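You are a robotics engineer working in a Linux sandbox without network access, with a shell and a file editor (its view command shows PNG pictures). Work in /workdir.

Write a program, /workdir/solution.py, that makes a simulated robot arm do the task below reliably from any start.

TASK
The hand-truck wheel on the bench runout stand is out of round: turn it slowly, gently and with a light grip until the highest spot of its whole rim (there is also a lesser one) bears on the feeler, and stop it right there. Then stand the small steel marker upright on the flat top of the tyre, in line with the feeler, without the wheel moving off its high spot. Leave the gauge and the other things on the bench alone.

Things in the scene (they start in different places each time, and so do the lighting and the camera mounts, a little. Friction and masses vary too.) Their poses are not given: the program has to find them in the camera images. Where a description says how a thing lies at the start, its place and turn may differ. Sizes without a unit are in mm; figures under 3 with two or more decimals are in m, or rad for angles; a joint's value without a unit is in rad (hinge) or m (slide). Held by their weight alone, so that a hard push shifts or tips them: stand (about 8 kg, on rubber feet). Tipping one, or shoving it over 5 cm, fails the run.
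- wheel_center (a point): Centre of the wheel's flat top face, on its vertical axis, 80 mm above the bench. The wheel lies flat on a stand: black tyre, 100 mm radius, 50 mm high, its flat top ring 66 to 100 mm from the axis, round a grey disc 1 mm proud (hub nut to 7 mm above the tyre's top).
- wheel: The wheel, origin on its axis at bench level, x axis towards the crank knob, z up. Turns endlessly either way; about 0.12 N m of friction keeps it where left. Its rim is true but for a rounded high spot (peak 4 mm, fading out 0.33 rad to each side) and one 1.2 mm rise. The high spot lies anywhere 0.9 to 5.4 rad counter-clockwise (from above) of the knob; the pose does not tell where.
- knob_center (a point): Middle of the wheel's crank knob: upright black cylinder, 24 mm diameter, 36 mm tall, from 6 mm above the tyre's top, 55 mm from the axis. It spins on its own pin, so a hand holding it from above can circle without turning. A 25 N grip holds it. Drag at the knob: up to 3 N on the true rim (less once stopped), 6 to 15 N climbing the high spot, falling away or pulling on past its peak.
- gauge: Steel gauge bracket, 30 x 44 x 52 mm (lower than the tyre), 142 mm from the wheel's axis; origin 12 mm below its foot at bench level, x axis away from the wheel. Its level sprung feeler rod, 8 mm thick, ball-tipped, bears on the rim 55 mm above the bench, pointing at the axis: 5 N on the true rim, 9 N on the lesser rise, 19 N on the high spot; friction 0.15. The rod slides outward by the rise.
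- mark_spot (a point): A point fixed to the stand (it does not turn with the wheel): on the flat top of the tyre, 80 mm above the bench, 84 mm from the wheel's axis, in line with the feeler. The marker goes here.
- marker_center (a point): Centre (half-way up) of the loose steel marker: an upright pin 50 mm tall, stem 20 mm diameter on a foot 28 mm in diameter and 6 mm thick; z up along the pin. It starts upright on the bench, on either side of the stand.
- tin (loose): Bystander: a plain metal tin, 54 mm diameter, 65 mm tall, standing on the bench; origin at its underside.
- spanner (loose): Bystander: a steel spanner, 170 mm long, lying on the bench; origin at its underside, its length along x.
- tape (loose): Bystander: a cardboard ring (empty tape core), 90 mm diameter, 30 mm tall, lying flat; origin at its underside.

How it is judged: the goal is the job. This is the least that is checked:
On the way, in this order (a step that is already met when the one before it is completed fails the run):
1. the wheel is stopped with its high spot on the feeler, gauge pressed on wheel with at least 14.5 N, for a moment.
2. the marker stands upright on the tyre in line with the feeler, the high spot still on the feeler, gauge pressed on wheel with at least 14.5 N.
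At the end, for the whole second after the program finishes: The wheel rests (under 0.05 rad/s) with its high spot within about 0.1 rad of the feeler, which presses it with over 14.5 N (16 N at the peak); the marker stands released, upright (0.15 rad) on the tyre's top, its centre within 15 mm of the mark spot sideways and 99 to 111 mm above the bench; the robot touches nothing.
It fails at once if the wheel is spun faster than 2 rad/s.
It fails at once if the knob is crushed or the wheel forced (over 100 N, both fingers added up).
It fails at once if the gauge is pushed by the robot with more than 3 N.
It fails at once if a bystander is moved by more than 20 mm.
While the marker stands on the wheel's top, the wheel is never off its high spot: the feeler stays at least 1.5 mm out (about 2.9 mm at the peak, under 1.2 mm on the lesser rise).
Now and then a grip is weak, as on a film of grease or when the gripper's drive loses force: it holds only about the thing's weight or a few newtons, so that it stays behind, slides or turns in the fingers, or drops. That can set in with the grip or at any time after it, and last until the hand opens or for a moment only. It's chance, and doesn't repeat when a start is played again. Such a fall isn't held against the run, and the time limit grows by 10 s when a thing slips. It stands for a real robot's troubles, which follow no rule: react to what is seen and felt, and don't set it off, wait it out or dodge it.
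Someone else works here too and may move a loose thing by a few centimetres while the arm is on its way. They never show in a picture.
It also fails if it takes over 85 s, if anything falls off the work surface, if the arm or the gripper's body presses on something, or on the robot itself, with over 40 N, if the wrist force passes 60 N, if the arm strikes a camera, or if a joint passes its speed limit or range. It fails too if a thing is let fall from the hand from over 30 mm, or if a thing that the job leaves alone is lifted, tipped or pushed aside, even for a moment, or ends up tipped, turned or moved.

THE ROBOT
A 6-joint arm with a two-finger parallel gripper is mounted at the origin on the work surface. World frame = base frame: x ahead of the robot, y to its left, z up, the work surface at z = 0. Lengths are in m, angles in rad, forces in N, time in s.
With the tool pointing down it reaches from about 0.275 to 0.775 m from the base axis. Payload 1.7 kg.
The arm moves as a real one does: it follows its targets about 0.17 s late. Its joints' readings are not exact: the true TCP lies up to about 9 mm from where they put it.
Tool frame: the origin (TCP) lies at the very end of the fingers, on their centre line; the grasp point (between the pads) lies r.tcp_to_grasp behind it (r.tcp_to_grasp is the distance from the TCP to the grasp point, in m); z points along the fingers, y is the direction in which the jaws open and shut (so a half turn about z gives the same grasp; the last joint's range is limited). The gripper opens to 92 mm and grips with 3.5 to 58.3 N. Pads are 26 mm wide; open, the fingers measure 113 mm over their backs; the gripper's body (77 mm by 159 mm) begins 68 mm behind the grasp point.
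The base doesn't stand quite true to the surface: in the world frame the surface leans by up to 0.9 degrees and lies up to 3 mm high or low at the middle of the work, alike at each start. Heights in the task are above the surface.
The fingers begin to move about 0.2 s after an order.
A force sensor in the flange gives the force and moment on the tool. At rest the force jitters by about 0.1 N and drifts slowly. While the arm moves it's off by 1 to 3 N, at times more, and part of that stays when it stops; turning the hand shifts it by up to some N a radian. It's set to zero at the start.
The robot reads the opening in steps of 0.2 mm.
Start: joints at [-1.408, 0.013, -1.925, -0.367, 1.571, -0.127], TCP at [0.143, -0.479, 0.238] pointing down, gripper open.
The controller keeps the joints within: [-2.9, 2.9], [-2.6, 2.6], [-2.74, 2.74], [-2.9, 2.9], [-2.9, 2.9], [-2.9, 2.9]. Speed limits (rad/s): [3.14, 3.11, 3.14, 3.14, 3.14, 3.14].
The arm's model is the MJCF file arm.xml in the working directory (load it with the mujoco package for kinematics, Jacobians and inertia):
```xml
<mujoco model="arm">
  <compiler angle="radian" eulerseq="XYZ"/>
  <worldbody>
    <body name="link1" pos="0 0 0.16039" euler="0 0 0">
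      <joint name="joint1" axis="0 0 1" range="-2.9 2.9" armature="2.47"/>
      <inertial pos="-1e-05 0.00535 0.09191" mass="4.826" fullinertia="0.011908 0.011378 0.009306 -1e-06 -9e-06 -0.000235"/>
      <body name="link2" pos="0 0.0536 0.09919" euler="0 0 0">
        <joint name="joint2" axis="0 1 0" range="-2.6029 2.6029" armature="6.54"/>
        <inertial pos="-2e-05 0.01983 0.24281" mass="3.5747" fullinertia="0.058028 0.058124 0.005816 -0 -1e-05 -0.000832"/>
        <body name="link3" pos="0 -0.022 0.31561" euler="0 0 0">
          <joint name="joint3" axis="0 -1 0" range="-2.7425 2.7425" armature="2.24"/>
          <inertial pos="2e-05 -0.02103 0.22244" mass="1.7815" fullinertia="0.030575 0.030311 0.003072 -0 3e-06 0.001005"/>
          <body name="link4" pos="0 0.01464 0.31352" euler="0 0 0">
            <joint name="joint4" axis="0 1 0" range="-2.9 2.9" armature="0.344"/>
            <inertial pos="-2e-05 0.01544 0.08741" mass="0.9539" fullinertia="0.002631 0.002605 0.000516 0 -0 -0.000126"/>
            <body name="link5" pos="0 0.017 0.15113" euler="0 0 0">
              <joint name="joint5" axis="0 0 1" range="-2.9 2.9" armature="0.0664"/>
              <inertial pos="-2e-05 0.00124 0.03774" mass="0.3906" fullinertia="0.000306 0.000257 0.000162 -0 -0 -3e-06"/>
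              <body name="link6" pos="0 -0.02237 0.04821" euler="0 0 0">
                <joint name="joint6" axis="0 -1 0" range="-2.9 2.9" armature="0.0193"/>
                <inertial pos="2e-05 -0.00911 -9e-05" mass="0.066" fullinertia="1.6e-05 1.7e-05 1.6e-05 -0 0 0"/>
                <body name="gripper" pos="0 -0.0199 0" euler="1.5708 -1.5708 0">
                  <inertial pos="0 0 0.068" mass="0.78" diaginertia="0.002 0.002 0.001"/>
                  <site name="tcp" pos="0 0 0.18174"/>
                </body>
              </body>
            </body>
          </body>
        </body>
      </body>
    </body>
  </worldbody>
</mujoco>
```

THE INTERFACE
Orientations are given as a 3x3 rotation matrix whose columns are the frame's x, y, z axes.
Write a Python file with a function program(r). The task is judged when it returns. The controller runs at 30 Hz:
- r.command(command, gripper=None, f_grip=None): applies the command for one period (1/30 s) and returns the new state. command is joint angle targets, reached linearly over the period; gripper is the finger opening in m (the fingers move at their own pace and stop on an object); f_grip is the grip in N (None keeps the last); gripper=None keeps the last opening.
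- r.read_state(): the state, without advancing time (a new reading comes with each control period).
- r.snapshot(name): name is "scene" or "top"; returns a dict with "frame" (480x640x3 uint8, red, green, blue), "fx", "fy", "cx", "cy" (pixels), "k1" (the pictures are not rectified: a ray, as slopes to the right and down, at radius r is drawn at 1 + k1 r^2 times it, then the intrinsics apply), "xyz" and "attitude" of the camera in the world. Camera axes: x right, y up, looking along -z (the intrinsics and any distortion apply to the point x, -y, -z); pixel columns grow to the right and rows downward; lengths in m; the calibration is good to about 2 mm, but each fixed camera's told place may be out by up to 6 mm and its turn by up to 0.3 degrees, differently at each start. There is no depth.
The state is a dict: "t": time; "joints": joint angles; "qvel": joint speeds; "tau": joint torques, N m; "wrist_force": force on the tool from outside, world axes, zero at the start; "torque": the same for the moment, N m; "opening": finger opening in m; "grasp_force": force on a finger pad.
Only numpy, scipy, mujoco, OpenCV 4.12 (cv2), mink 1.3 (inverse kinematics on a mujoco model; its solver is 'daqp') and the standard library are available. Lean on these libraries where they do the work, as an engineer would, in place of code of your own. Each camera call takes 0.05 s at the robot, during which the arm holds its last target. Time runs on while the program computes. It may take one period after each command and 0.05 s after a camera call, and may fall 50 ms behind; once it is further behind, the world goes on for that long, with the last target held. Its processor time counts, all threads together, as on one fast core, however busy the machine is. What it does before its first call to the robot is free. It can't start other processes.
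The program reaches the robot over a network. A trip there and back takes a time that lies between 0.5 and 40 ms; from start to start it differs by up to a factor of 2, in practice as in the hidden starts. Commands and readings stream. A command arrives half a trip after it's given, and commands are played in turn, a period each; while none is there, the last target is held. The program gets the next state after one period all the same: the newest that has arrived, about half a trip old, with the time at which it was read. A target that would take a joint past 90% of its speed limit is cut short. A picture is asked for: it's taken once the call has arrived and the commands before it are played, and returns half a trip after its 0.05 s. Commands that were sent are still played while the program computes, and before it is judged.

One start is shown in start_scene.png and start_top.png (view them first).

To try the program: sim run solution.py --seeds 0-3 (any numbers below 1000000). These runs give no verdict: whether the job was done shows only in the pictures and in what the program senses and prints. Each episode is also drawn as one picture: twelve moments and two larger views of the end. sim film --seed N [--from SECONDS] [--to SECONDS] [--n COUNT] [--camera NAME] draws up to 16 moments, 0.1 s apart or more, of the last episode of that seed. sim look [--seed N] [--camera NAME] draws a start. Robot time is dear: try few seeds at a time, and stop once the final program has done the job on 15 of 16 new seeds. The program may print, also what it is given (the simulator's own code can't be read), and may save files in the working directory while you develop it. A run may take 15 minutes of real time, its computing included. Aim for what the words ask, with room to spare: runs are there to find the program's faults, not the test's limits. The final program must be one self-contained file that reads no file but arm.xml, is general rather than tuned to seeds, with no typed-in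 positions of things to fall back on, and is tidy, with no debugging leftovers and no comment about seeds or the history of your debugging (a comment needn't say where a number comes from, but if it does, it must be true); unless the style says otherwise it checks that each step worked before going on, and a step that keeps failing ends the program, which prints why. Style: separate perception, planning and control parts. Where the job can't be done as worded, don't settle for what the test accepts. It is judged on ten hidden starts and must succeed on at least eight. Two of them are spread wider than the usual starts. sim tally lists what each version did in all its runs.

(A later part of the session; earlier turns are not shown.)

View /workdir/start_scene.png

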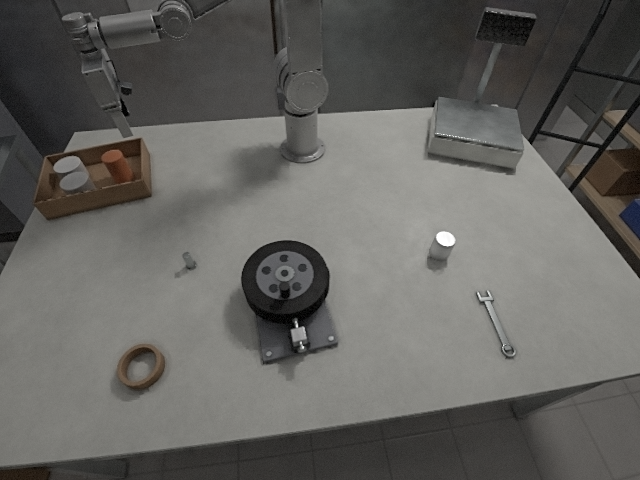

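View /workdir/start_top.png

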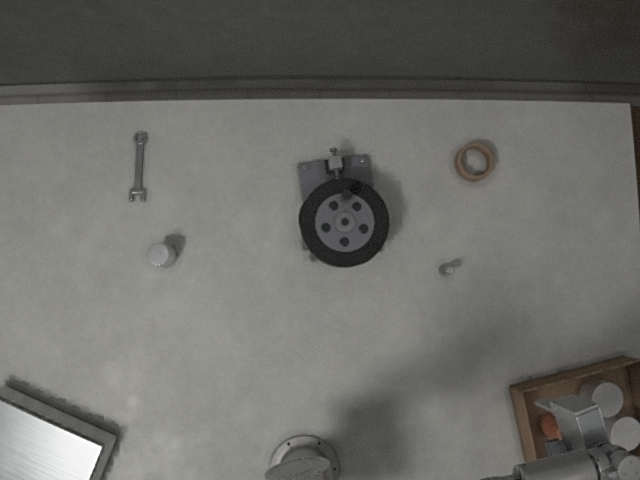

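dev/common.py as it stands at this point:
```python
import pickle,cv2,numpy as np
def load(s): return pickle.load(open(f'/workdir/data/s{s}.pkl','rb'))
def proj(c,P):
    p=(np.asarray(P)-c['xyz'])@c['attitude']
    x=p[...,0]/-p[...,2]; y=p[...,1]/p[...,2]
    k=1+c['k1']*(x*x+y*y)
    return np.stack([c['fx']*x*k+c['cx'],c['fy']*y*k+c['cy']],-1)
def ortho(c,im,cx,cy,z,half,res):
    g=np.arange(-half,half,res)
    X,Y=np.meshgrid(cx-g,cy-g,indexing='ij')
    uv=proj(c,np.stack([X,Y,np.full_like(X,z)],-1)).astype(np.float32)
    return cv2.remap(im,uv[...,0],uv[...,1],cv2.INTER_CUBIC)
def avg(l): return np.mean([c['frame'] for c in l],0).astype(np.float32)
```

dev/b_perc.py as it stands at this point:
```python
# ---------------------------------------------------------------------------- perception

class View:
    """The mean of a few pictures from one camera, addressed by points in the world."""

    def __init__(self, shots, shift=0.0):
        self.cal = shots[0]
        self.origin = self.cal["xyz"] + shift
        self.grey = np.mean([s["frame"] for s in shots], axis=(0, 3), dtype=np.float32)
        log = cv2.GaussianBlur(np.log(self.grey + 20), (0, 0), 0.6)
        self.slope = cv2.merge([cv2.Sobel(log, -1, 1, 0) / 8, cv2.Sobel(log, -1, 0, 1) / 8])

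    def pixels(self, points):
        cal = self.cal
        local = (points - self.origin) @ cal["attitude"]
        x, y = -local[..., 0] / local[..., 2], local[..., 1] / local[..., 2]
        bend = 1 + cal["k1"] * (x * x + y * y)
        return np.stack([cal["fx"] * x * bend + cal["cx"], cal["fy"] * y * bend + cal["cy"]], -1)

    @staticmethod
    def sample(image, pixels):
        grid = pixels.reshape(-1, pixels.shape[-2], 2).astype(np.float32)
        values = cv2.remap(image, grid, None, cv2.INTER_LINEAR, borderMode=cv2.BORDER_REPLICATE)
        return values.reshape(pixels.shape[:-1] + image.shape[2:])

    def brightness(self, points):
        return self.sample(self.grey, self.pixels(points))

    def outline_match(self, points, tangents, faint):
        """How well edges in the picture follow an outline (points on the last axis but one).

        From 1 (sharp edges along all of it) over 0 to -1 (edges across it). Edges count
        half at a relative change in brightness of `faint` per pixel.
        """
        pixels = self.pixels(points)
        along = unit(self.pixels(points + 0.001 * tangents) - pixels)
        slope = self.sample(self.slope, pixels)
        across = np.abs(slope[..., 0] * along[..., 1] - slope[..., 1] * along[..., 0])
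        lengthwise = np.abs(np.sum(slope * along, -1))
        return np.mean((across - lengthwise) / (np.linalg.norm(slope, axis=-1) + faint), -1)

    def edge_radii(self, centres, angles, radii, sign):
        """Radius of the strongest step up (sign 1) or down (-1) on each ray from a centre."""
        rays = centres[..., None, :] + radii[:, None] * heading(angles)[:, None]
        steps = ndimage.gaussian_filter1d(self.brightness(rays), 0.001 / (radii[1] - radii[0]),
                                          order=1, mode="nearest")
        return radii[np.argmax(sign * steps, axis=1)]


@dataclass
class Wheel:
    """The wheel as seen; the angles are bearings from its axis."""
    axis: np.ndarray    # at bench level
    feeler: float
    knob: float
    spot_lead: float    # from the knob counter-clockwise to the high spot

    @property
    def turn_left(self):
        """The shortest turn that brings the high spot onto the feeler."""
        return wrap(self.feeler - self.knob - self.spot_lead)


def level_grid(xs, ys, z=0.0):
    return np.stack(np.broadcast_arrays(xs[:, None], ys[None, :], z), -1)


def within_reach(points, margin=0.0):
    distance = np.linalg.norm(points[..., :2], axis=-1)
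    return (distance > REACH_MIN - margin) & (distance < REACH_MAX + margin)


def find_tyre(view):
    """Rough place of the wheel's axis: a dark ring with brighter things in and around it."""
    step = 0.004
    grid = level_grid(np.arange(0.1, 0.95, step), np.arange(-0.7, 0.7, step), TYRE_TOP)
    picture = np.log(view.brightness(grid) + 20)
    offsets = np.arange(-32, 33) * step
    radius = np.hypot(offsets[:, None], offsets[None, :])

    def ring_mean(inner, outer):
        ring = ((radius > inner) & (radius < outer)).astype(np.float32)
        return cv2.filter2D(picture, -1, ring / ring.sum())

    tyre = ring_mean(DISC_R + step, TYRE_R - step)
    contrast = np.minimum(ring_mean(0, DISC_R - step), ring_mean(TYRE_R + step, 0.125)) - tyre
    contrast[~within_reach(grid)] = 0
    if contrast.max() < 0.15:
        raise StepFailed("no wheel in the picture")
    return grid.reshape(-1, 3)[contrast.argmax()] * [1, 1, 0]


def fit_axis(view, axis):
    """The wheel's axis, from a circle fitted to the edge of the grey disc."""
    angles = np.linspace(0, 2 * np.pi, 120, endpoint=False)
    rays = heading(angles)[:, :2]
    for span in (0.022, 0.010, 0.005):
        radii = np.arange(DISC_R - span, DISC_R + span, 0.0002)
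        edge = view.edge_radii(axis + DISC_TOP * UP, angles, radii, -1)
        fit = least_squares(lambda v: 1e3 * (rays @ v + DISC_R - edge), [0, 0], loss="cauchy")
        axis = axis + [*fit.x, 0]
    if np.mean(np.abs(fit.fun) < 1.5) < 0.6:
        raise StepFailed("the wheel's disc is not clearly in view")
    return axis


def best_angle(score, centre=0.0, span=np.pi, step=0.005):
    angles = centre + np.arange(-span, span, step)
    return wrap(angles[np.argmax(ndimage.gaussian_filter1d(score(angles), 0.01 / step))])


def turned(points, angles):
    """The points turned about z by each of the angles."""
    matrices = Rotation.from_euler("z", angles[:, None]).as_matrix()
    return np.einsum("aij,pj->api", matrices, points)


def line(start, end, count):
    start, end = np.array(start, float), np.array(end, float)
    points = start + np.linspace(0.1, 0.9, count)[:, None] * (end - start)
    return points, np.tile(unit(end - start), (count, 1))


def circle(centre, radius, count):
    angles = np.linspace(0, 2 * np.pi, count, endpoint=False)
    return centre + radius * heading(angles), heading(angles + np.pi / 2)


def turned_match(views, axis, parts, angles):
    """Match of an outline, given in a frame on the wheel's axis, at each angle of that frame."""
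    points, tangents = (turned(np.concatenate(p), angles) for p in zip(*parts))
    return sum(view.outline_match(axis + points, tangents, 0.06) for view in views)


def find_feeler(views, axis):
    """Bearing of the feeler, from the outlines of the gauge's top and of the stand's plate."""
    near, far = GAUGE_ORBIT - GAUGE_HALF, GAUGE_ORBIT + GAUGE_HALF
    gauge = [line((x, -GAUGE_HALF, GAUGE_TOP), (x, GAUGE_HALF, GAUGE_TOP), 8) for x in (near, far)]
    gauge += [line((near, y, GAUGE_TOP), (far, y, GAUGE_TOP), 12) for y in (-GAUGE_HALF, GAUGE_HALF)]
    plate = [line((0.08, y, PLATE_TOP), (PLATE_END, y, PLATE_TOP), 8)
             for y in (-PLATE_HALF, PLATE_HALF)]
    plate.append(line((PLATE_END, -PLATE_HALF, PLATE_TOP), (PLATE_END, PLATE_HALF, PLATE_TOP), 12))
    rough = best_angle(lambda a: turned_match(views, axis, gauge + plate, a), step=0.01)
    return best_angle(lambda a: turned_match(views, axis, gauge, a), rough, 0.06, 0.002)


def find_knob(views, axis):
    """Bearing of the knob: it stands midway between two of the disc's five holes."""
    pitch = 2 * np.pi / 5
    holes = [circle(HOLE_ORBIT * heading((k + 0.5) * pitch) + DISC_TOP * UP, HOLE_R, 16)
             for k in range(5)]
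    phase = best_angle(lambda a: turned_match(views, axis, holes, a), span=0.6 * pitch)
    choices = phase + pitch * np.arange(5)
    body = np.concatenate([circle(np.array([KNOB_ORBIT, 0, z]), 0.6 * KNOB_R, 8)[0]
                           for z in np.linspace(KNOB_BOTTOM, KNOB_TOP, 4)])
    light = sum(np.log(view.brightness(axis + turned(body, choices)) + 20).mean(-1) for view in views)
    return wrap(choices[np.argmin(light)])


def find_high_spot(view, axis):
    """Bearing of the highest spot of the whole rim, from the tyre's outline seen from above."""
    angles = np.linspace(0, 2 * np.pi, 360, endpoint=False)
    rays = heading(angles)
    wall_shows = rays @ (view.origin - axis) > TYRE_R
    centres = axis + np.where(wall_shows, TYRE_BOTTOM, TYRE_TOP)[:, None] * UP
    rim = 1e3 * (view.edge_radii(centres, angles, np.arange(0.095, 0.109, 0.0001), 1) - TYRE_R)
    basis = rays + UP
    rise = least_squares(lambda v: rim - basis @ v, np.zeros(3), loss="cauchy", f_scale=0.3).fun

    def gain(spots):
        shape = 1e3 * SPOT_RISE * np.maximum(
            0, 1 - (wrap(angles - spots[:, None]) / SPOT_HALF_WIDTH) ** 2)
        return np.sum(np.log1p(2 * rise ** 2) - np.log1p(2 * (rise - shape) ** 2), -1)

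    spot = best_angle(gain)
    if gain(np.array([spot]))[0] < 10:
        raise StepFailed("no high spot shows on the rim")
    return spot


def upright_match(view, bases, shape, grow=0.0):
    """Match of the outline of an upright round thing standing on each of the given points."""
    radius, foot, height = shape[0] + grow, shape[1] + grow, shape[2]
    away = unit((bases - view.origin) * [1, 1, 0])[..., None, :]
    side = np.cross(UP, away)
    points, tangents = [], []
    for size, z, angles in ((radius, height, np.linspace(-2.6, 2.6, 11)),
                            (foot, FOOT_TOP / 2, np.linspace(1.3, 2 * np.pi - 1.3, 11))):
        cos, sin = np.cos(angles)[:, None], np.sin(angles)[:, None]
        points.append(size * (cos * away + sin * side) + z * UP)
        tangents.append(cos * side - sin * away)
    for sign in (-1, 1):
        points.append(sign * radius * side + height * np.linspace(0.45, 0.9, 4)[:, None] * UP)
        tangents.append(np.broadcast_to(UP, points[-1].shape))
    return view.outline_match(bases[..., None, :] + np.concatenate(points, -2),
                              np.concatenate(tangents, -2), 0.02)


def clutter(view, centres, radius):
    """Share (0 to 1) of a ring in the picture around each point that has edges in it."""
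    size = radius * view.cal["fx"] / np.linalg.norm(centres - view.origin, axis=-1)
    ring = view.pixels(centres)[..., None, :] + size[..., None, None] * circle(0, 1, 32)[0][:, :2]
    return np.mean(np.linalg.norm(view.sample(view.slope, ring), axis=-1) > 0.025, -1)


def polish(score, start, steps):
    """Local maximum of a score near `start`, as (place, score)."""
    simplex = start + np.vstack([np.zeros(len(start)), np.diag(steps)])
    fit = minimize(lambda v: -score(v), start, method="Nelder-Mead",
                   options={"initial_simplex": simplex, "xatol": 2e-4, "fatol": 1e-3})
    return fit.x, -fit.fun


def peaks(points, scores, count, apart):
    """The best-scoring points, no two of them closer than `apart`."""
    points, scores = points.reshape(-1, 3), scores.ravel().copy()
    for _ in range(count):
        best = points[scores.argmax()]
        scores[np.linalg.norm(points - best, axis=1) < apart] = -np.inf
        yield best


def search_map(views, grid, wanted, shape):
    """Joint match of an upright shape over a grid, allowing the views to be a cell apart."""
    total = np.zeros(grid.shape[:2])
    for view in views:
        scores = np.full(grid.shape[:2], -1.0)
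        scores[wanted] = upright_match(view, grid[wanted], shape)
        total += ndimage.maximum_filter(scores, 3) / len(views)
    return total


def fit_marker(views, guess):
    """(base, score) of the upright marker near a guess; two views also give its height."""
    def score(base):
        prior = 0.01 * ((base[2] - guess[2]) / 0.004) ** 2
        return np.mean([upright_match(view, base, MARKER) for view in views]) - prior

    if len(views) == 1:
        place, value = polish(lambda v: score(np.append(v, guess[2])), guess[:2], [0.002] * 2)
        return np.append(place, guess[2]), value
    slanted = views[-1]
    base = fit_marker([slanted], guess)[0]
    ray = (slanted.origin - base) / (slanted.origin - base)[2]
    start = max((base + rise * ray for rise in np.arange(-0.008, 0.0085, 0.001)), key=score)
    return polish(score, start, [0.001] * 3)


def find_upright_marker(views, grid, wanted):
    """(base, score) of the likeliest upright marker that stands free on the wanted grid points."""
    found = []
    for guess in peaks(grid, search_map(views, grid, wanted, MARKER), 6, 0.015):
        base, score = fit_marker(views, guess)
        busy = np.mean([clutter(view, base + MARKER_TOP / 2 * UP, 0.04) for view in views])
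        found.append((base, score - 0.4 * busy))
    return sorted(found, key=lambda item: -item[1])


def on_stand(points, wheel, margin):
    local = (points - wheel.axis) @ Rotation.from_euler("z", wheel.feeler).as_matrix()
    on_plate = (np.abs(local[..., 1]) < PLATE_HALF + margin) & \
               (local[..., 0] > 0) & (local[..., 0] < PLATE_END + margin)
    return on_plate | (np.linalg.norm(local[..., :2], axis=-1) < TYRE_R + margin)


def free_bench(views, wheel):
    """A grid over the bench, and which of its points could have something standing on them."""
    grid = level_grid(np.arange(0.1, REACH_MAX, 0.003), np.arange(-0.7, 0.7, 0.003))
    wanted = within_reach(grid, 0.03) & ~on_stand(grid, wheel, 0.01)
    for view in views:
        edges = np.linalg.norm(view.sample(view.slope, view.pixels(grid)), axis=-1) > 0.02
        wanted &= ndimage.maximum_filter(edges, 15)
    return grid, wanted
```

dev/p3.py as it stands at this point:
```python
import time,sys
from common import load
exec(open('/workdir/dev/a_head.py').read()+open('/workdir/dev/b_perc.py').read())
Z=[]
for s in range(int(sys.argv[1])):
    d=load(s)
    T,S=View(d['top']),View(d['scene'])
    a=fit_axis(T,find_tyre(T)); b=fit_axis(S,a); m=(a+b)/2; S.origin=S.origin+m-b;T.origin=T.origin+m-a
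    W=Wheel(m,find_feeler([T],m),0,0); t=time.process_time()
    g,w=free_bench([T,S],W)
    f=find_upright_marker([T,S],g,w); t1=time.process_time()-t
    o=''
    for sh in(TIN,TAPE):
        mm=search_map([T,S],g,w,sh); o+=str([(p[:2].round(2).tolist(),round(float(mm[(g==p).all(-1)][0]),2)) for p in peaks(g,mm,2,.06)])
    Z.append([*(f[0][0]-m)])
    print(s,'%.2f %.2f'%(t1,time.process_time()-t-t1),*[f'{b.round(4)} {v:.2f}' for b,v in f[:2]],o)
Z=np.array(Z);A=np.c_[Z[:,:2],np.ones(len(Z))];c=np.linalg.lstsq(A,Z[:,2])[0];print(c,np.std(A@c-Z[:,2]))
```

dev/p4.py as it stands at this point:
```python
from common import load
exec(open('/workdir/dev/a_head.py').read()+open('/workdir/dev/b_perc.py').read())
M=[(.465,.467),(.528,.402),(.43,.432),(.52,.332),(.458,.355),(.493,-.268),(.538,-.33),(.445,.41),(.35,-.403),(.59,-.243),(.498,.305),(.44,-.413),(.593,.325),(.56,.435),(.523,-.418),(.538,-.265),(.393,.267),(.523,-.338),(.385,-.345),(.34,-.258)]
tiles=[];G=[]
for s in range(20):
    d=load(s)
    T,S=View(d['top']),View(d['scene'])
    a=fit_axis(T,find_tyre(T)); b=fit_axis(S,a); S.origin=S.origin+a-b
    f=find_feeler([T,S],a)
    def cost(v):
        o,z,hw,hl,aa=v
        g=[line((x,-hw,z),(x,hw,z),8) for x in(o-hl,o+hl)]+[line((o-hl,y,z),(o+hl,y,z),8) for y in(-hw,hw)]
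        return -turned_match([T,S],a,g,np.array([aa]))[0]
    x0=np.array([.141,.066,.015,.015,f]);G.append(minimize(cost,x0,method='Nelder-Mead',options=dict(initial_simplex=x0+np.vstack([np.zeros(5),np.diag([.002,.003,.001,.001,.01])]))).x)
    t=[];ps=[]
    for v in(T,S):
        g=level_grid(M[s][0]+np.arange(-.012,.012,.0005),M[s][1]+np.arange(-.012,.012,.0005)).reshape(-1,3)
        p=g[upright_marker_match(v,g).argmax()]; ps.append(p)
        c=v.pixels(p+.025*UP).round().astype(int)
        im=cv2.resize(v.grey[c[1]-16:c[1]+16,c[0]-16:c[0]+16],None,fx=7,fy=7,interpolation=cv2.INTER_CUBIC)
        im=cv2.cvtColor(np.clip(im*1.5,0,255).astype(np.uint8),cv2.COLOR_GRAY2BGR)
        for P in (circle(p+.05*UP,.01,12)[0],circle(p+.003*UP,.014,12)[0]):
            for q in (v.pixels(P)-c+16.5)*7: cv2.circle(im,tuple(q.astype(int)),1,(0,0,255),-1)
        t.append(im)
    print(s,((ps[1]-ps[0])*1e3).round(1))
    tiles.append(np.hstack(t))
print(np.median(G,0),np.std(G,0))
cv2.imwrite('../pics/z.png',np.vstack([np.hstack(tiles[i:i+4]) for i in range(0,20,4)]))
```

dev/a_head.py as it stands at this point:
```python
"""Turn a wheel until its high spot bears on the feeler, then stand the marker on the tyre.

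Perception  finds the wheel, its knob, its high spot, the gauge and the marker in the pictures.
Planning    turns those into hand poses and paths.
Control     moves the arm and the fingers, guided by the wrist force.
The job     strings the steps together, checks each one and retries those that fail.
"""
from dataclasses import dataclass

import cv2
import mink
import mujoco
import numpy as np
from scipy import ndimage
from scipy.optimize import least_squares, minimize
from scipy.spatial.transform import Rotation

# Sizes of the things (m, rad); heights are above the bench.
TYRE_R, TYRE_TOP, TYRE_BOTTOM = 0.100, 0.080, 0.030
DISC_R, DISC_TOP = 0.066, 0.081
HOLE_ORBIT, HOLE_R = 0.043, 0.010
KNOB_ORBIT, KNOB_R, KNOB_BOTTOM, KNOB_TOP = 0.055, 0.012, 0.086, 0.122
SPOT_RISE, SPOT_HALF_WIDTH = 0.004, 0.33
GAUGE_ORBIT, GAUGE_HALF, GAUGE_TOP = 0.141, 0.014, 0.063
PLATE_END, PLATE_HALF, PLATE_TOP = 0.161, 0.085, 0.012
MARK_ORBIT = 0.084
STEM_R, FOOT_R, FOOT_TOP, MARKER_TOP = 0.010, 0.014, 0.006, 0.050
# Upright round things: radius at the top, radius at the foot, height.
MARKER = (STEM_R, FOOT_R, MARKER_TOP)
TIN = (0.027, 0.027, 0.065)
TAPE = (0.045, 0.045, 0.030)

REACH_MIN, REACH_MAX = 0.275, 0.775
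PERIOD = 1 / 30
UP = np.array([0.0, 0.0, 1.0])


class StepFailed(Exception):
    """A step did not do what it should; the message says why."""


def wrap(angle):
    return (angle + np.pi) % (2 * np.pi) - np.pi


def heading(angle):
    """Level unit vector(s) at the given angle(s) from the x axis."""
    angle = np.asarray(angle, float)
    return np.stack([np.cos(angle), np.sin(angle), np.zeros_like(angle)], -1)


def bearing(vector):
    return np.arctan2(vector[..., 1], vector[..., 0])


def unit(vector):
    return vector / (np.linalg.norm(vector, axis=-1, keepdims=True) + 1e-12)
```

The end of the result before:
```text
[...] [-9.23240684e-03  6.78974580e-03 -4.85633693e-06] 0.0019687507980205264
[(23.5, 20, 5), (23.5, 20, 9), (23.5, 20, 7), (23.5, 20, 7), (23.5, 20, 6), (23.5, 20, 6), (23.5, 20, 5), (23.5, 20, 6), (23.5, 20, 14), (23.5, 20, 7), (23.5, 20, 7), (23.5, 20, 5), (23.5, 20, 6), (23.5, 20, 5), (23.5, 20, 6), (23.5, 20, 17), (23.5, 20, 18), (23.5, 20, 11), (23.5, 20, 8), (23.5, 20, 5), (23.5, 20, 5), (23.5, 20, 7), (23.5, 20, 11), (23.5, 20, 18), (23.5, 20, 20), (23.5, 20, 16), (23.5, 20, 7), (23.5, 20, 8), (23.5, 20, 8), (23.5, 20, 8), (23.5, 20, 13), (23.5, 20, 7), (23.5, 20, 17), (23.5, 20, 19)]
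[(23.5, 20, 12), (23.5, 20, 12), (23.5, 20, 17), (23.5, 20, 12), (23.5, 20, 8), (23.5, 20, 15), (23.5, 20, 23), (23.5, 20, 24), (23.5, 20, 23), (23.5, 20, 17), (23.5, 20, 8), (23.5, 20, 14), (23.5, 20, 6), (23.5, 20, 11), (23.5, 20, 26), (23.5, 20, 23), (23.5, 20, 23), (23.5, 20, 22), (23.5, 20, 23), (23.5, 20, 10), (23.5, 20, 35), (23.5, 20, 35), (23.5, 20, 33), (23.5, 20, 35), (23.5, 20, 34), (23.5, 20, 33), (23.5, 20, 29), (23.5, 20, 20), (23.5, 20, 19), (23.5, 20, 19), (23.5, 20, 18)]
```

```bash
cd /workdir/dev; python - <<'E'
s=open('b_perc.py').read()
s=s[:s.index('def upright_match')]
s=s.replace('''        self.grey = np.mean([s["frame"] for s in shots], axis=(0, 3), dtype=np.float32)
''','''        colour = np.mean([s["frame"] for s in shots], axis=0, dtype=np.float32)
        self.grey = colour.mean(axis=2)
''').replace('''cv2.Sobel(log, -1, 0, 1) / 8])
''','''cv2.Sobel(log, -1, 0, 1) / 8])
        ground = cv2.medianBlur(self.grey.round().astype(np.uint8), 41).astype(np.float32)
        # Both run from 0 (plain bench) to 1.
        self.standing_out = np.clip(np.abs(log - np.log(ground + 20)) / 0.08 - 0.3, 0, 1)
        warmth = cv2.blur((colour[..., 0] - colour[..., 2]) / (self.grey + 20), (3, 3))
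        self.brown = np.clip((warmth - np.median(warmth)) / 0.1 - 1, 0, 1)
''')
s+='''def marker_outline(view, bases, axes, grow=0.0):
    """Points and tangents of the outline of a marker, from its foot's centre and its axis."""
    bases, axes = np.broadcast_arrays(bases, axes)
    sight = bases - view.origin
    side = unit(np.cross(axes, sight))[..., None, :]
    away = np.cross(side, axes[..., None, :])
    away = away * -np.sign(np.sum(sight * axes, -1))[..., None, None]
    axes = axes[..., None, :]
    points, tangents = [], []
    for radius, height, angles in ((STEM_R, MARKER_TOP, np.linspace(-1.6, 1.6, 9)),
                                   (FOOT_R, FOOT_TOP / 2, np.linspace(1.3, 2 * np.pi - 1.3, 11))):
        cos, sin = np.cos(angles)[:, None], np.sin(angles)[:, None]
        points.append((radius + grow) * (cos * away + sin * side) + height * axes)
        tangents.append(cos * side - sin * away)
    for sign in (-1, 1):
        points.append(sign * (STEM_R + grow) * side + np.linspace(0.022, 0.045, 5)[:, None] * axes)
        tangents.append(np.broadcast_to(axes, points[-1].shape))
    return bases[..., None, :] + np.concatenate(points, -2), np.concatenate(tangents, -2)


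def marker_parts(view, bases, axes=UP):
    def stands_out(grow):
        return view.sample(view.standing_out, view.pixels(marker_outline(view, bases, axes, grow)[0])).mean(-1)
    return np.array([view.outline_match(*marker_outline(view, bases, axes), 0.02), stands_out(-0.003), stands_out(-0.008), stands_out(0.006), stands_out(0.016)])
'''
open('t_perc.py','w').write(s)
E
cat > p5.py <<'E'
from common import load
import pickle
exec(open('/workdir/dev/a_head.py').read()+open('/workdir/dev/t_perc.py').read())
M=[(.465,.467),(.531,.40),(.427,.432),(.52,.332),(.458,.355),(.495,-.268),(.538,-.33),(.447,.412),(.345,-.407),(.587,-.243),(.5,.307),(.445,-.413),(.596,.323),(.56,.428),(.523,-.417),(.541,-.265),(.399,.27),(.528,-.338),(.386,-.345),(.332,-.257)]
out=[]
for s in range(20):
    d=load(s)
    T,S=View(d['top']),View(d['scene'])
    a=fit_axis(T,find_tyre(T)); b=fit_axis(S,a); m=(a+b)/2; S.origin=S.origin+m-b;T.origin=T.origin+m-a
    f=find_feeler([T],m)
    g=level_grid(np.arange(0.1, REACH_MAX, 0.0025), np.arange(-0.7, 0.7, 0.0025))
    l=(g-m)@Rotation.from_euler('z',f).as_matrix()
    w=within_reach(g,.03)&~((abs(l[...,1])<.095)&(l[...,0]>0)&(l[...,0]<.17))&(np.linalg.norm(l,axis=-1)>.11)
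    w&=ndimage.maximum_filter(T.sample(T.standing_out,T.pixels(g))>.5,7)
    P=np.zeros((2,5)+w.shape,np.float32)
    for i,v in enumerate((T,S)): P[i][:,w]=np.concatenate([marker_parts(v,c) for c in np.array_split(g[w],10)],-1)
    out.append((P,np.linalg.norm(g[...,:2]-M[s],axis=-1)))
def ev(wt,ws=1,verb=0):
    r=[]
    for P,D in out:
        m=sum(k*ndimage.maximum_filter(np.tensordot(wt,p,1),3) for k,p in zip((1,ws),P))/(1+ws)
        r.append((m[D<.01].max(),m[D>.035].max()))
    r=np.array(r)
    print(wt,ws,'min true %.2f max false %.2f min gap %.2f mean true %.2f'%(r[:,0].min(),r[:,1].max(),(r[:,0]-r[:,1]).min(),r[:,0].mean()))
for wt in([1,0,0,0,0],[1,0,0,0,-.5],[1,.5,0,-.5,0],[1,.25,.25,-.25,-.25],[1,.5,.5,-.5,-.5],[0,.5,.5,-.5,-.5],[0,1,0,-1,0],[1,1,0,-.5,-.5],[1,1,0,-1,0],[1,0,1,0,-1],[1,1,1,-1,-1],[1,.5,.5,-1,-1]):
    for ws in(1,2): ev(np.array(wt,'f'),ws)
E
python p5.py
```

```text
[1. 0. 0. 0. 0.] 1 min true 0.39 max false 0.37 min gap 0.06 mean true 0.51
[1. 0. 0. 0. 0.] 2 min true 0.41 max false 0.38 min gap 0.06 mean true 0.55
[ 1.   0.   0.   0.  -0.5] 1 min true 0.23 max false 0.28 min gap 0.08 mean true 0.45
[ 1.   0.   0.   0.  -0.5] 2 min true 0.24 max false 0.28 min gap 0.10 mean true 0.49
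[ 1.   0.5  0.  -0.5  0. ] 1 min true 0.53 max false 0.65 min gap 0.08 mean true 0.82
[ 1.   0.5  0.  -0.5  0. ] 2 min true 0.52 max false 0.65 min gap 0.11 mean true 0.87
[ 1.    0.25  0.25 -0.25 -0.25] 1 min true 0.62 max false 0.70 min gap 0.09 mean true 0.87
[ 1.    0.25  0.25 -0.25 -0.25] 2 min true 0.62 max false 0.70 min gap 0.13 mean true 0.92
[ 1.   0.5  0.5 -0.5 -0.5] 1 min true 0.83 max false 1.06 min gap 0.05 mean true 1.23
[ 1.   0.5  0.5 -0.5 -0.5] 2 min true 0.83 max false 1.05 min gap 0.10 mean true 1.29
[ 0.   0.5  0.5 -0.5 -0.5] 1 min true 0.46 max false 0.71 min gap -0.14 mean true 0.75
[ 0.   0.5  0.5 -0.5 -0.5] 2 min true 0.46 max false 0.72 min gap -0.11 mean true 0.77
[ 0.  1.  0. -1.  0.] 1 min true 0.31 max false 0.63 min gap -0.16 mean true 0.66
[ 0.  1.  0. -1.  0.] 2 min true 0.32 max false 0.60 min gap -0.11 mean true 0.69
[ 1.   1.   0.  -0.5 -0.5] 1 min true 0.81 max false 1.05 min gap 0.04 mean true 1.24
[ 1.   1.   0.  -0.5 -0.5] 2 min true 0.80 max false 1.05 min gap 0.09 mean true 1.29
[ 1.  1.  0. -1.  0.] 1 min true 0.64 max false 0.95 min gap -0.04 mean true 1.14
[ 1.  1.  0. -1.  0.] 2 min true 0.62 max false 0.95 min gap 0.00 mean true 1.20
[ 1.  0.  1.  0. -1.] 1 min true 1.02 max false 1.18 min gap 0.02 mean true 1.36
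[ 1.  0.  1.  0. -1.] 2 min true 1.04 max false 1.20 min gap 0.05 mean true 1.39
[ 1.  1.  1. -1. -1.] 1 min true 1.24 max false 1.76 min gap -0.12 mean true 1.97
[ 1.  1.  1. -1. -1.] 2 min true 1.23 max false 1.74 min gap -0.03 mean true 2.04
[ 1.   0.5  0.5 -1.  -1. ] 1 min true 0.27 max false 0.81 min gap -0.20 mean true 1.01
[ 1.   0.5  0.5 -1.  -1. ] 2 min true 0.28 max false 0.79 min gap -0.19 mean true 1.08
```

```bash
cd /workdir/dev; cat > p6.py <<'E'
from common import load
exec(open('/workdir/dev/a_head.py').read()+open('/workdir/dev/t_perc.py').read())
ims=[]
for s in (0,4,6,8,9,11,12,14,18,19):
    d=load(s)
    for n in('top','scene'):
        v=View(d[n]); e=np.linalg.norm(v.slope,axis=-1)
        im=np.dstack([v.standing_out,(e>.015)*.5+(e>.03)*.5,v.brown])*255
        ims.append(im[110:370,60:580] if n=='top' else im[160:420,60:580])
cv2.imwrite('../pics/z.png',np.vstack([np.hstack(ims[i:i+4]) for i in range(0,20,4)]).astype(np.uint8))
E
python p6.py
```

View /workdir/pics/z.png

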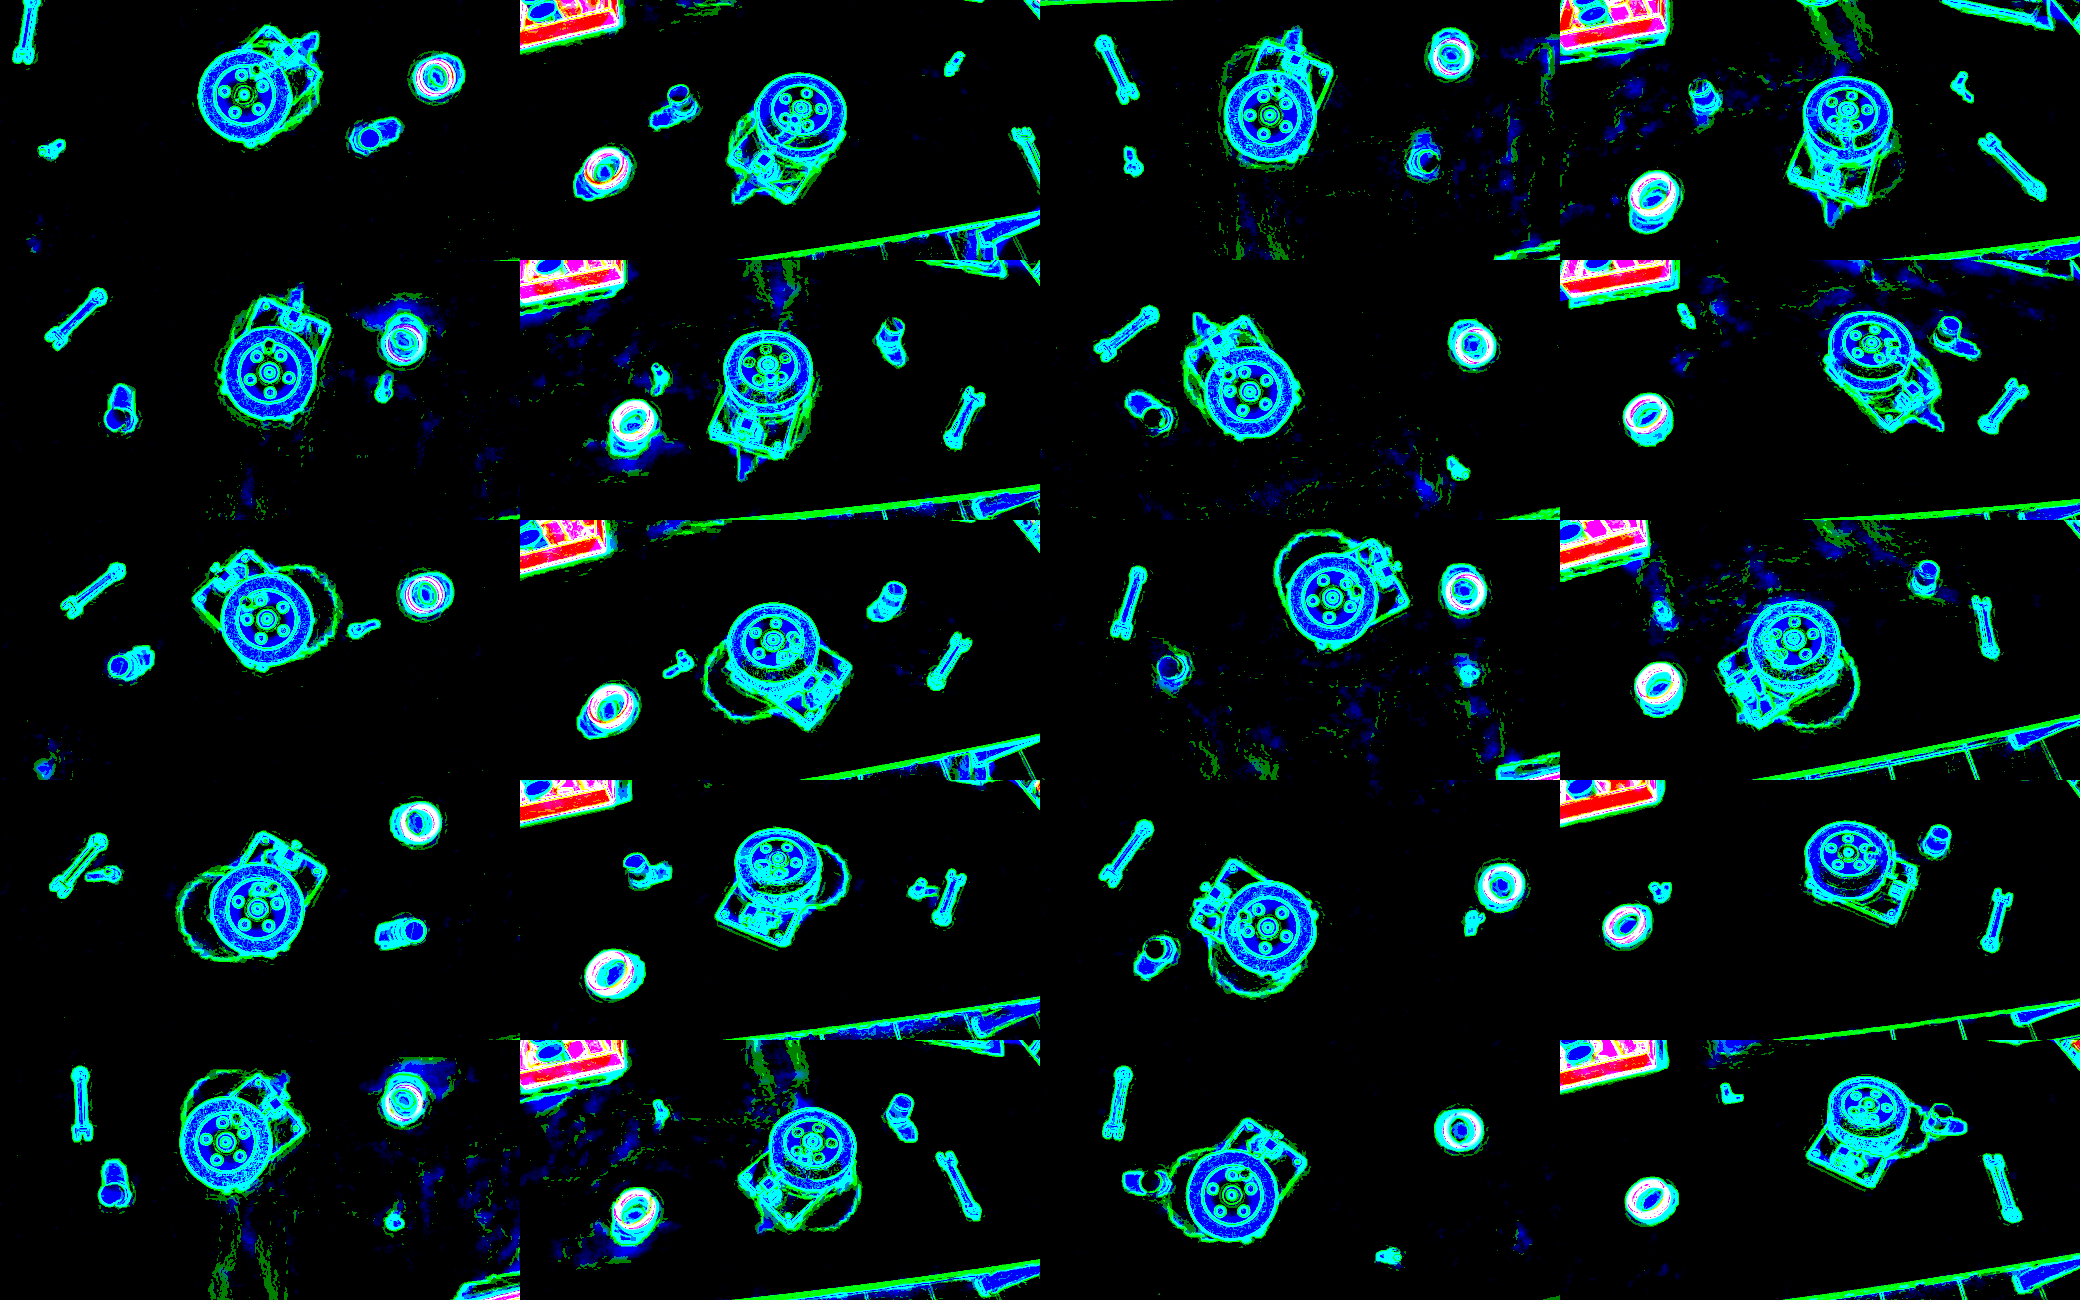

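```bash
cd /workdir/dev; python - <<'E'
s=open('t_perc.py').read()
s=s[:s.index('def marker_parts')]
a=s.index('        ground = cv2.medianBlur');b=s.index('    def pixels')
s=s[:a]+'''        self.log, self.colour = log, colour

    @cached_property
    def standing_out(self):
        """Per pixel, from 0 (as bright as its surroundings) to 1 (clearly lighter or darker)."""
        ground = cv2.medianBlur(self.grey.round().astype(np.uint8), 41).astype(np.float32)
        return np.clip(np.abs(self.log - np.log(ground + 20)) / 0.08 - 0.3, 0, 1)

    @cached_property
    def cardboard(self):
        """Per pixel, from 0 (grey) to 1 (brown)."""
        warmth = cv2.blur((self.colour[..., 0] - self.colour[..., 2]) / (self.grey + 20), (3, 3))
        return np.clip((warmth - np.median(warmth)) / 0.1 - 1, 0, 1)

    @cached_property
    def small_things(self):
        """Per pixel, 1 in a blob no larger than the marker with its shadow, else 0."""
        blobs = ndimage.binary_fill_holes(np.linalg.norm(self.slope, axis=-1) > 0.03)
        _, labels, stats, _ = cv2.connectedComponentsWithStats(blobs.astype(np.uint8))
        area = stats[:, cv2.CC_STAT_AREA]
        return ((area > 50) & (area < 550))[labels].astype(np.float32)

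'''+s[b:]
s=s.replace('''    def brightness(self, points):
        return self.sample(self.grey, self.pixels(points))''','''    def read(self, image, points):
        return self.sample(image, self.pixels(points))''')
import re
s=s.replace('self.brightness(rays)','self.read(self.grey, rays)').replace('np.log(view.brightness(grid) + 20)','view.read(view.log, grid)').replace('np.log(view.brightness(axis + turned(body, choices)) + 20)','view.read(view.log, axis + turned(body, choices))')
s=s.replace('''    spot = best_angle(gain)
    if gain(np.array([spot]))[0] < 10:
        raise StepFailed("no high spot shows on the rim")
    return spot
''','''    spot = best_angle(gain)
    return spot, gain(np.array([spot]))[0]


def wheel_shift(view, axis):
    """How far the wheel now stands from `axis`; part of it may be hidden."""
    offsets = np.arange(-0.05, 0.051, 0.002)
    shifts = level_grid(offsets, offsets).reshape(-1, 1, 3)
    inside, outside = (view.read(view.log, shifts + circle(axis + DISC_TOP * UP, radius, 72)[0])
                       for radius in (DISC_R - 0.003, DISC_R + 0.003))
    return shifts[np.clip(inside - outside, -0.3, 0.3).mean(-1).argmax(), 0]
''').replace('''"""Bearing of the highest spot of the whole rim, from the tyre's outline seen from above."""''','''"""(bearing, clearness) of the highest spot of the whole rim, from the tyre's outline."""''')
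s+='''def marker_match(view, bases, axes):
    """How much the picture looks like the marker at each of the given poses."""
    def standing_out(grow):
        return view.read(view.standing_out, marker_outline(view, bases, axes, grow)[0]).mean(-1)

    inside = marker_outline(view, bases, axes, -0.007)[0]
    return (view.outline_match(*marker_outline(view, bases, axes), 0.02)
            + 0.4 * standing_out(-0.004) - 0.2 * (standing_out(0.006) + standing_out(0.016))
            + 0.3 * view.read(view.small_things, inside).mean(-1))


@dataclass
class Marker:
    base: np.ndarray    # centre of the foot's underside
    axis: np.ndarray    # from the foot to the top
    score: float

    @property
    def upright(self):
        return self.axis[2] > 0.9


def polish(score, start, steps):
    """Local maximum of a score near `start`."""
    simplex = start + np.vstack([np.zeros(len(start)), np.diag(steps)])
    return minimize(lambda v: -score(v), start, method="Nelder-Mead",
                    options={"initial_simplex": simplex, "xatol": 3e-4, "fatol": 2e-3}).x


def peaks(points, scores, count, apart):
    """Indices of the best-scoring points, no two of them closer than `apart`."""
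    scores = scores.copy()
    for _ in range(count):
        best = scores.argmax()
        scores[np.linalg.norm(points - points[best], axis=1) < apart] = -np.inf
        yield best


def locate_upright(view, guess, span):
    """The upright marker as one view shows it, within `span` of a guess and at its height."""
    offsets = np.arange(-span, span + 1e-6, 0.002)
    grid = guess + level_grid(offsets, offsets).reshape(-1, 3)
    start = grid[marker_match(view, grid, UP).argmax()]
    place = polish(lambda v: marker_match(view, np.append(v, guess[2]), UP), start[:2], [0.001] * 2)
    base = np.append(place, guess[2])
    return Marker(base, UP, marker_match(view, base, UP))


def triangulate_upright(top, scene, guess):
    """The upright marker near a guess: the slanted view gives a ray, the top view the place on it."""
    seen = locate_upright(scene, guess, 0.008)
    rises = np.arange(-0.008, 0.0085, 0.0005)
    bases = seen.base + rises[:, None] * (scene.origin - seen.base) / (scene.origin - seen.base)[2]
    slack = np.outer([-0.002, 0, 0.002], unit(np.cross(UP, scene.origin - seen.base)))
    scores = marker_match(top, bases[:, None] + slack, UP).max(1)
    best = np.argmax(ndimage.gaussian_filter1d(scores, 2) - 0.04 * (rises / 0.004) ** 2)
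    return Marker(bases[best], UP, (2 * seen.score + scores[best]) / 3)


def on_stand(points, wheel, margin):
    local = (points - wheel.axis) @ Rotation.from_euler("z", wheel.feeler).as_matrix()
    on_plate = ((np.abs(local[..., 1]) < PLATE_HALF + margin)
                & (local[..., 0] > 0) & (local[..., 0] < PLATE_END + margin))
    return on_plate | (np.linalg.norm(local[..., :2], axis=-1) < TYRE_R + margin)


def bench_candidates(top, wheel):
    """Points of the bench, within reach and clear of the stand, where the top view shows something."""
    grid = level_grid(np.arange(0.1, REACH_MAX, 0.003), np.arange(-0.7, 0.7, 0.003))
    something = top.read(top.standing_out, grid + FOOT_R * UP) > 0.5
    brown = top.read(top.cardboard, grid + FOOT_R * UP) > 0.5
    return grid[ndimage.maximum_filter(something, 5) & ~ndimage.maximum_filter(brown, 5)
                & within_reach(grid, 0.02) & ~on_stand(grid, wheel, 0.01)]


def find_upright_marker(top, scene, points):
    scores = 2 * marker_match(scene, points, UP) + marker_match(top, points, UP)
    found = [triangulate_upright(top, scene, points[i]) for i in peaks(points, scores, 4, 0.02)]
    return max(found, key=lambda marker: marker.score)


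'''
open('b_perc.py','w').write(s)
h=open('a_head.py').read()
a=h.index('# Upright round');b=h.index('\nREACH_MIN')
h=h[:a]+h[b:]
h=h.replace('from dataclasses import dataclass\n','from dataclasses import dataclass\nfrom functools import cached_property\n')
open('a_head.py','w').write(h)
E
cat > p3.py <<'E'
import time,sys
from common import load
exec(open('/workdir/dev/a_head.py').read()+open('/workdir/dev/b_perc.py').read())
Z=[]
for s in range(int(sys.argv[1])):
    d=load(s)
    T,S=View(d['top']),View(d['scene'])
    a=fit_axis(T,find_tyre(T)); b=fit_axis(S,a); m=(a+b)/2; S.origin=S.origin+m-b;T.origin=T.origin+m-a
    W=Wheel(m,find_feeler([T],m),0,0); t=time.process_time()
    P=bench_candidates(T,W); k=find_upright_marker(T,S,P); t1=time.process_time()-t
    k2=find_upright_marker(T,S,P[np.linalg.norm(P-k.base,axis=1)>.04])
    Z.append(k.base-m*[1,1,0])
    print(s,len(P),'%.2f'%t1,k.base.round(4),'%.2f'%k.score,k2.base.round(2),'%.2f'%k2.score,'scene only %.2f'%locate_upright(S,k.base,.06).score,'spot',np.round(find_high_spot(T,m),2),wheel_shift(S,m+[.02,0,0]).round(3),np.round([find_feeler([v],m)-W.feeler for v in(S,)],3))
Z=np.array(Z);A=np.c_[Z[:,:2],np.ones(len(Z))];c=np.linalg.lstsq(A,Z[:,2])[0];print(c,np.std(A@c-Z[:,2]))
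E
python p3.py 20
python - <<'E'
import cv2
a=cv2.imread('../start_scene.png')[0:160,40:220];b=cv2.imread('../pics/film_25_3.png')[770:950,790:990]
cv2.imwrite('../pics/z.png',cv2.hconcat([cv2.resize(x,(800,720),interpolation=cv2.INTER_CUBIC) for x in(a,b)]))
E
```

View /workdir/pics/z.png

```text
0 5819 1.02 [ 0.4695  0.4643 -0.0065] 1.02 [ 0.48  0.45 -0.  ] 0.90 scene only 1.09 spot [-1.75 58.78] [-0.018  0.     0.   ] [0.014]
1 7307 1.04 [ 0.5339  0.3985 -0.0025] 1.08 [0.56 0.38 0.  ] 0.61 scene only 1.08 spot [-2.52 95.95] [-0.022  0.002  0.   ] [0.002]
2 5326 0.56 [0.4273 0.4321 0.0055] 1.18 [ 0.47 -0.34  0.  ] 0.39 scene only 1.38 spot [ 3.01 85.86] [-0.018  0.     0.   ] [0.01]
3 6452 0.60 [ 0.5216  0.3345 -0.001 ] 1.22 [ 0.47 -0.37 -0.  ] 0.45 scene only 1.43 spot [ 2.6  85.05] [-0.018  0.     0.   ] [-0.006]
4 6619 0.95 [0.4596 0.3531 0.005 ] 1.27 [ 0.64  0.36 -0.  ] 0.38 scene only 1.37 spot [ 2.25 91.5 ] [-0.018  0.     0.   ] [0.008]
5 6565 0.65 [ 0.4955 -0.2705 -0.003 ] 1.27 [0.19 0.69 0.01] 0.48 scene only 1.40 spot [ 1.53 93.79] [-0.018 -0.002  0.   ] [0.018]
6 6547 0.65 [ 0.5365 -0.3303 -0.0055] 1.11 [ 0.78 -0.12 -0.  ] 0.41 scene only 1.17 spot [-2.5  86.81] [-0.018  0.     0.   ] [0.006]
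7 6868 0.72 [0.4478 0.413  0.0035] 1.26 [ 0.35 -0.32 -0.  ] 0.45 scene only 1.32 spot [-2.42 74.71] [-0.02  -0.002  0.   ] [-0.002]
8 6875 0.60 [ 0.3545 -0.4054 -0.004 ] 1.01 [0.7  0.33 0.  ] 0.60 scene only 1.08 spot [-2.72 94.5 ] [-0.02   0.002  0.   ] [0.]
9 7028 0.71 [ 0.5908 -0.2421  0.0015] 1.21 [ 0.61 -0.28 -0.01] 0.49 scene only 1.28 spot [-0.28 90.04] [-0.02   0.002  0.   ] [-0.002]
10 5808 0.53 [0.5005 0.3063 0.0015] 1.04 [ 0.54  0.28 -0.  ] 0.44 scene only 1.07 spot [ 1.   78.16] [-0.018  0.     0.   ] [0.002]
11 7390 0.80 [ 0.4464 -0.4152 -0.006 ] 0.86 [ 0.48 -0.4  -0.  ] 0.49 scene only 0.86 spot [-2.61 79.25] [-0.022 -0.002  0.   ] [0.01]
12 6463 0.64 [0.5977 0.3219 0.0035] 1.08 [0.67 0.35 0.  ] 0.64 scene only 1.16 spot [ 1.27 87.62] [-0.02  0.    0.  ] [0.008]
13 5717 0.55 [ 0.559   0.4275 -0.0025] 1.03 [ 0.51 -0.35 -0.  ] 0.51 scene only 1.12 spot [-2.18 69.66] [-0.022 -0.002  0.   ] [0.01]
14 6227 0.59 [ 0.5231 -0.4163 -0.0035] 1.14 [ 0.41  0.32 -0.  ] 0.45 scene only 1.32 spot [-1.78 90.51] [-0.02   0.002  0.   ] [-0.016]
15 6366 0.65 [ 0.5413 -0.265  -0.001 ] 1.15 [ 0.45  0.34 -0.  ] 0.46 scene only 1.32 spot [ 0.85 90.44] [-0.02  -0.002  0.   ] [0.004]
16 6483 0.58 [0.3987 0.2725 0.0035] 1.24 [0.41 0.31 0.  ] 0.47 scene only 1.35 spot [ 0.93 87.86] [-0.02  -0.002  0.   ] [0.002]
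17 5722 0.58 [ 0.5299 -0.3375 -0.0025] 1.26 [0.18 0.7  0.  ] 0.44 scene only 1.31 spot [ 2.14 95.28] [-0.02  -0.002  0.   ] [0.008]
18 8691 0.76 [ 0.3876 -0.345  -0.0045] 1.32 [ 0.53  0.31 -0.  ] 0.41 scene only 1.41 spot [ 2.95 87.9 ] [-0.018  0.     0.   ] [0.004]
19 5948 0.64 [ 0.3345 -0.2573 -0.001 ] 1.18 [ 0.16 -0.47 -0.  ] 0.34 scene only 1.39 spot [ 0.72 88.36] [-0.02  -0.002  0.   ] [0.008]
[-0.00039733  0.00524978 -0.00111976] 0.003075426355044506
```

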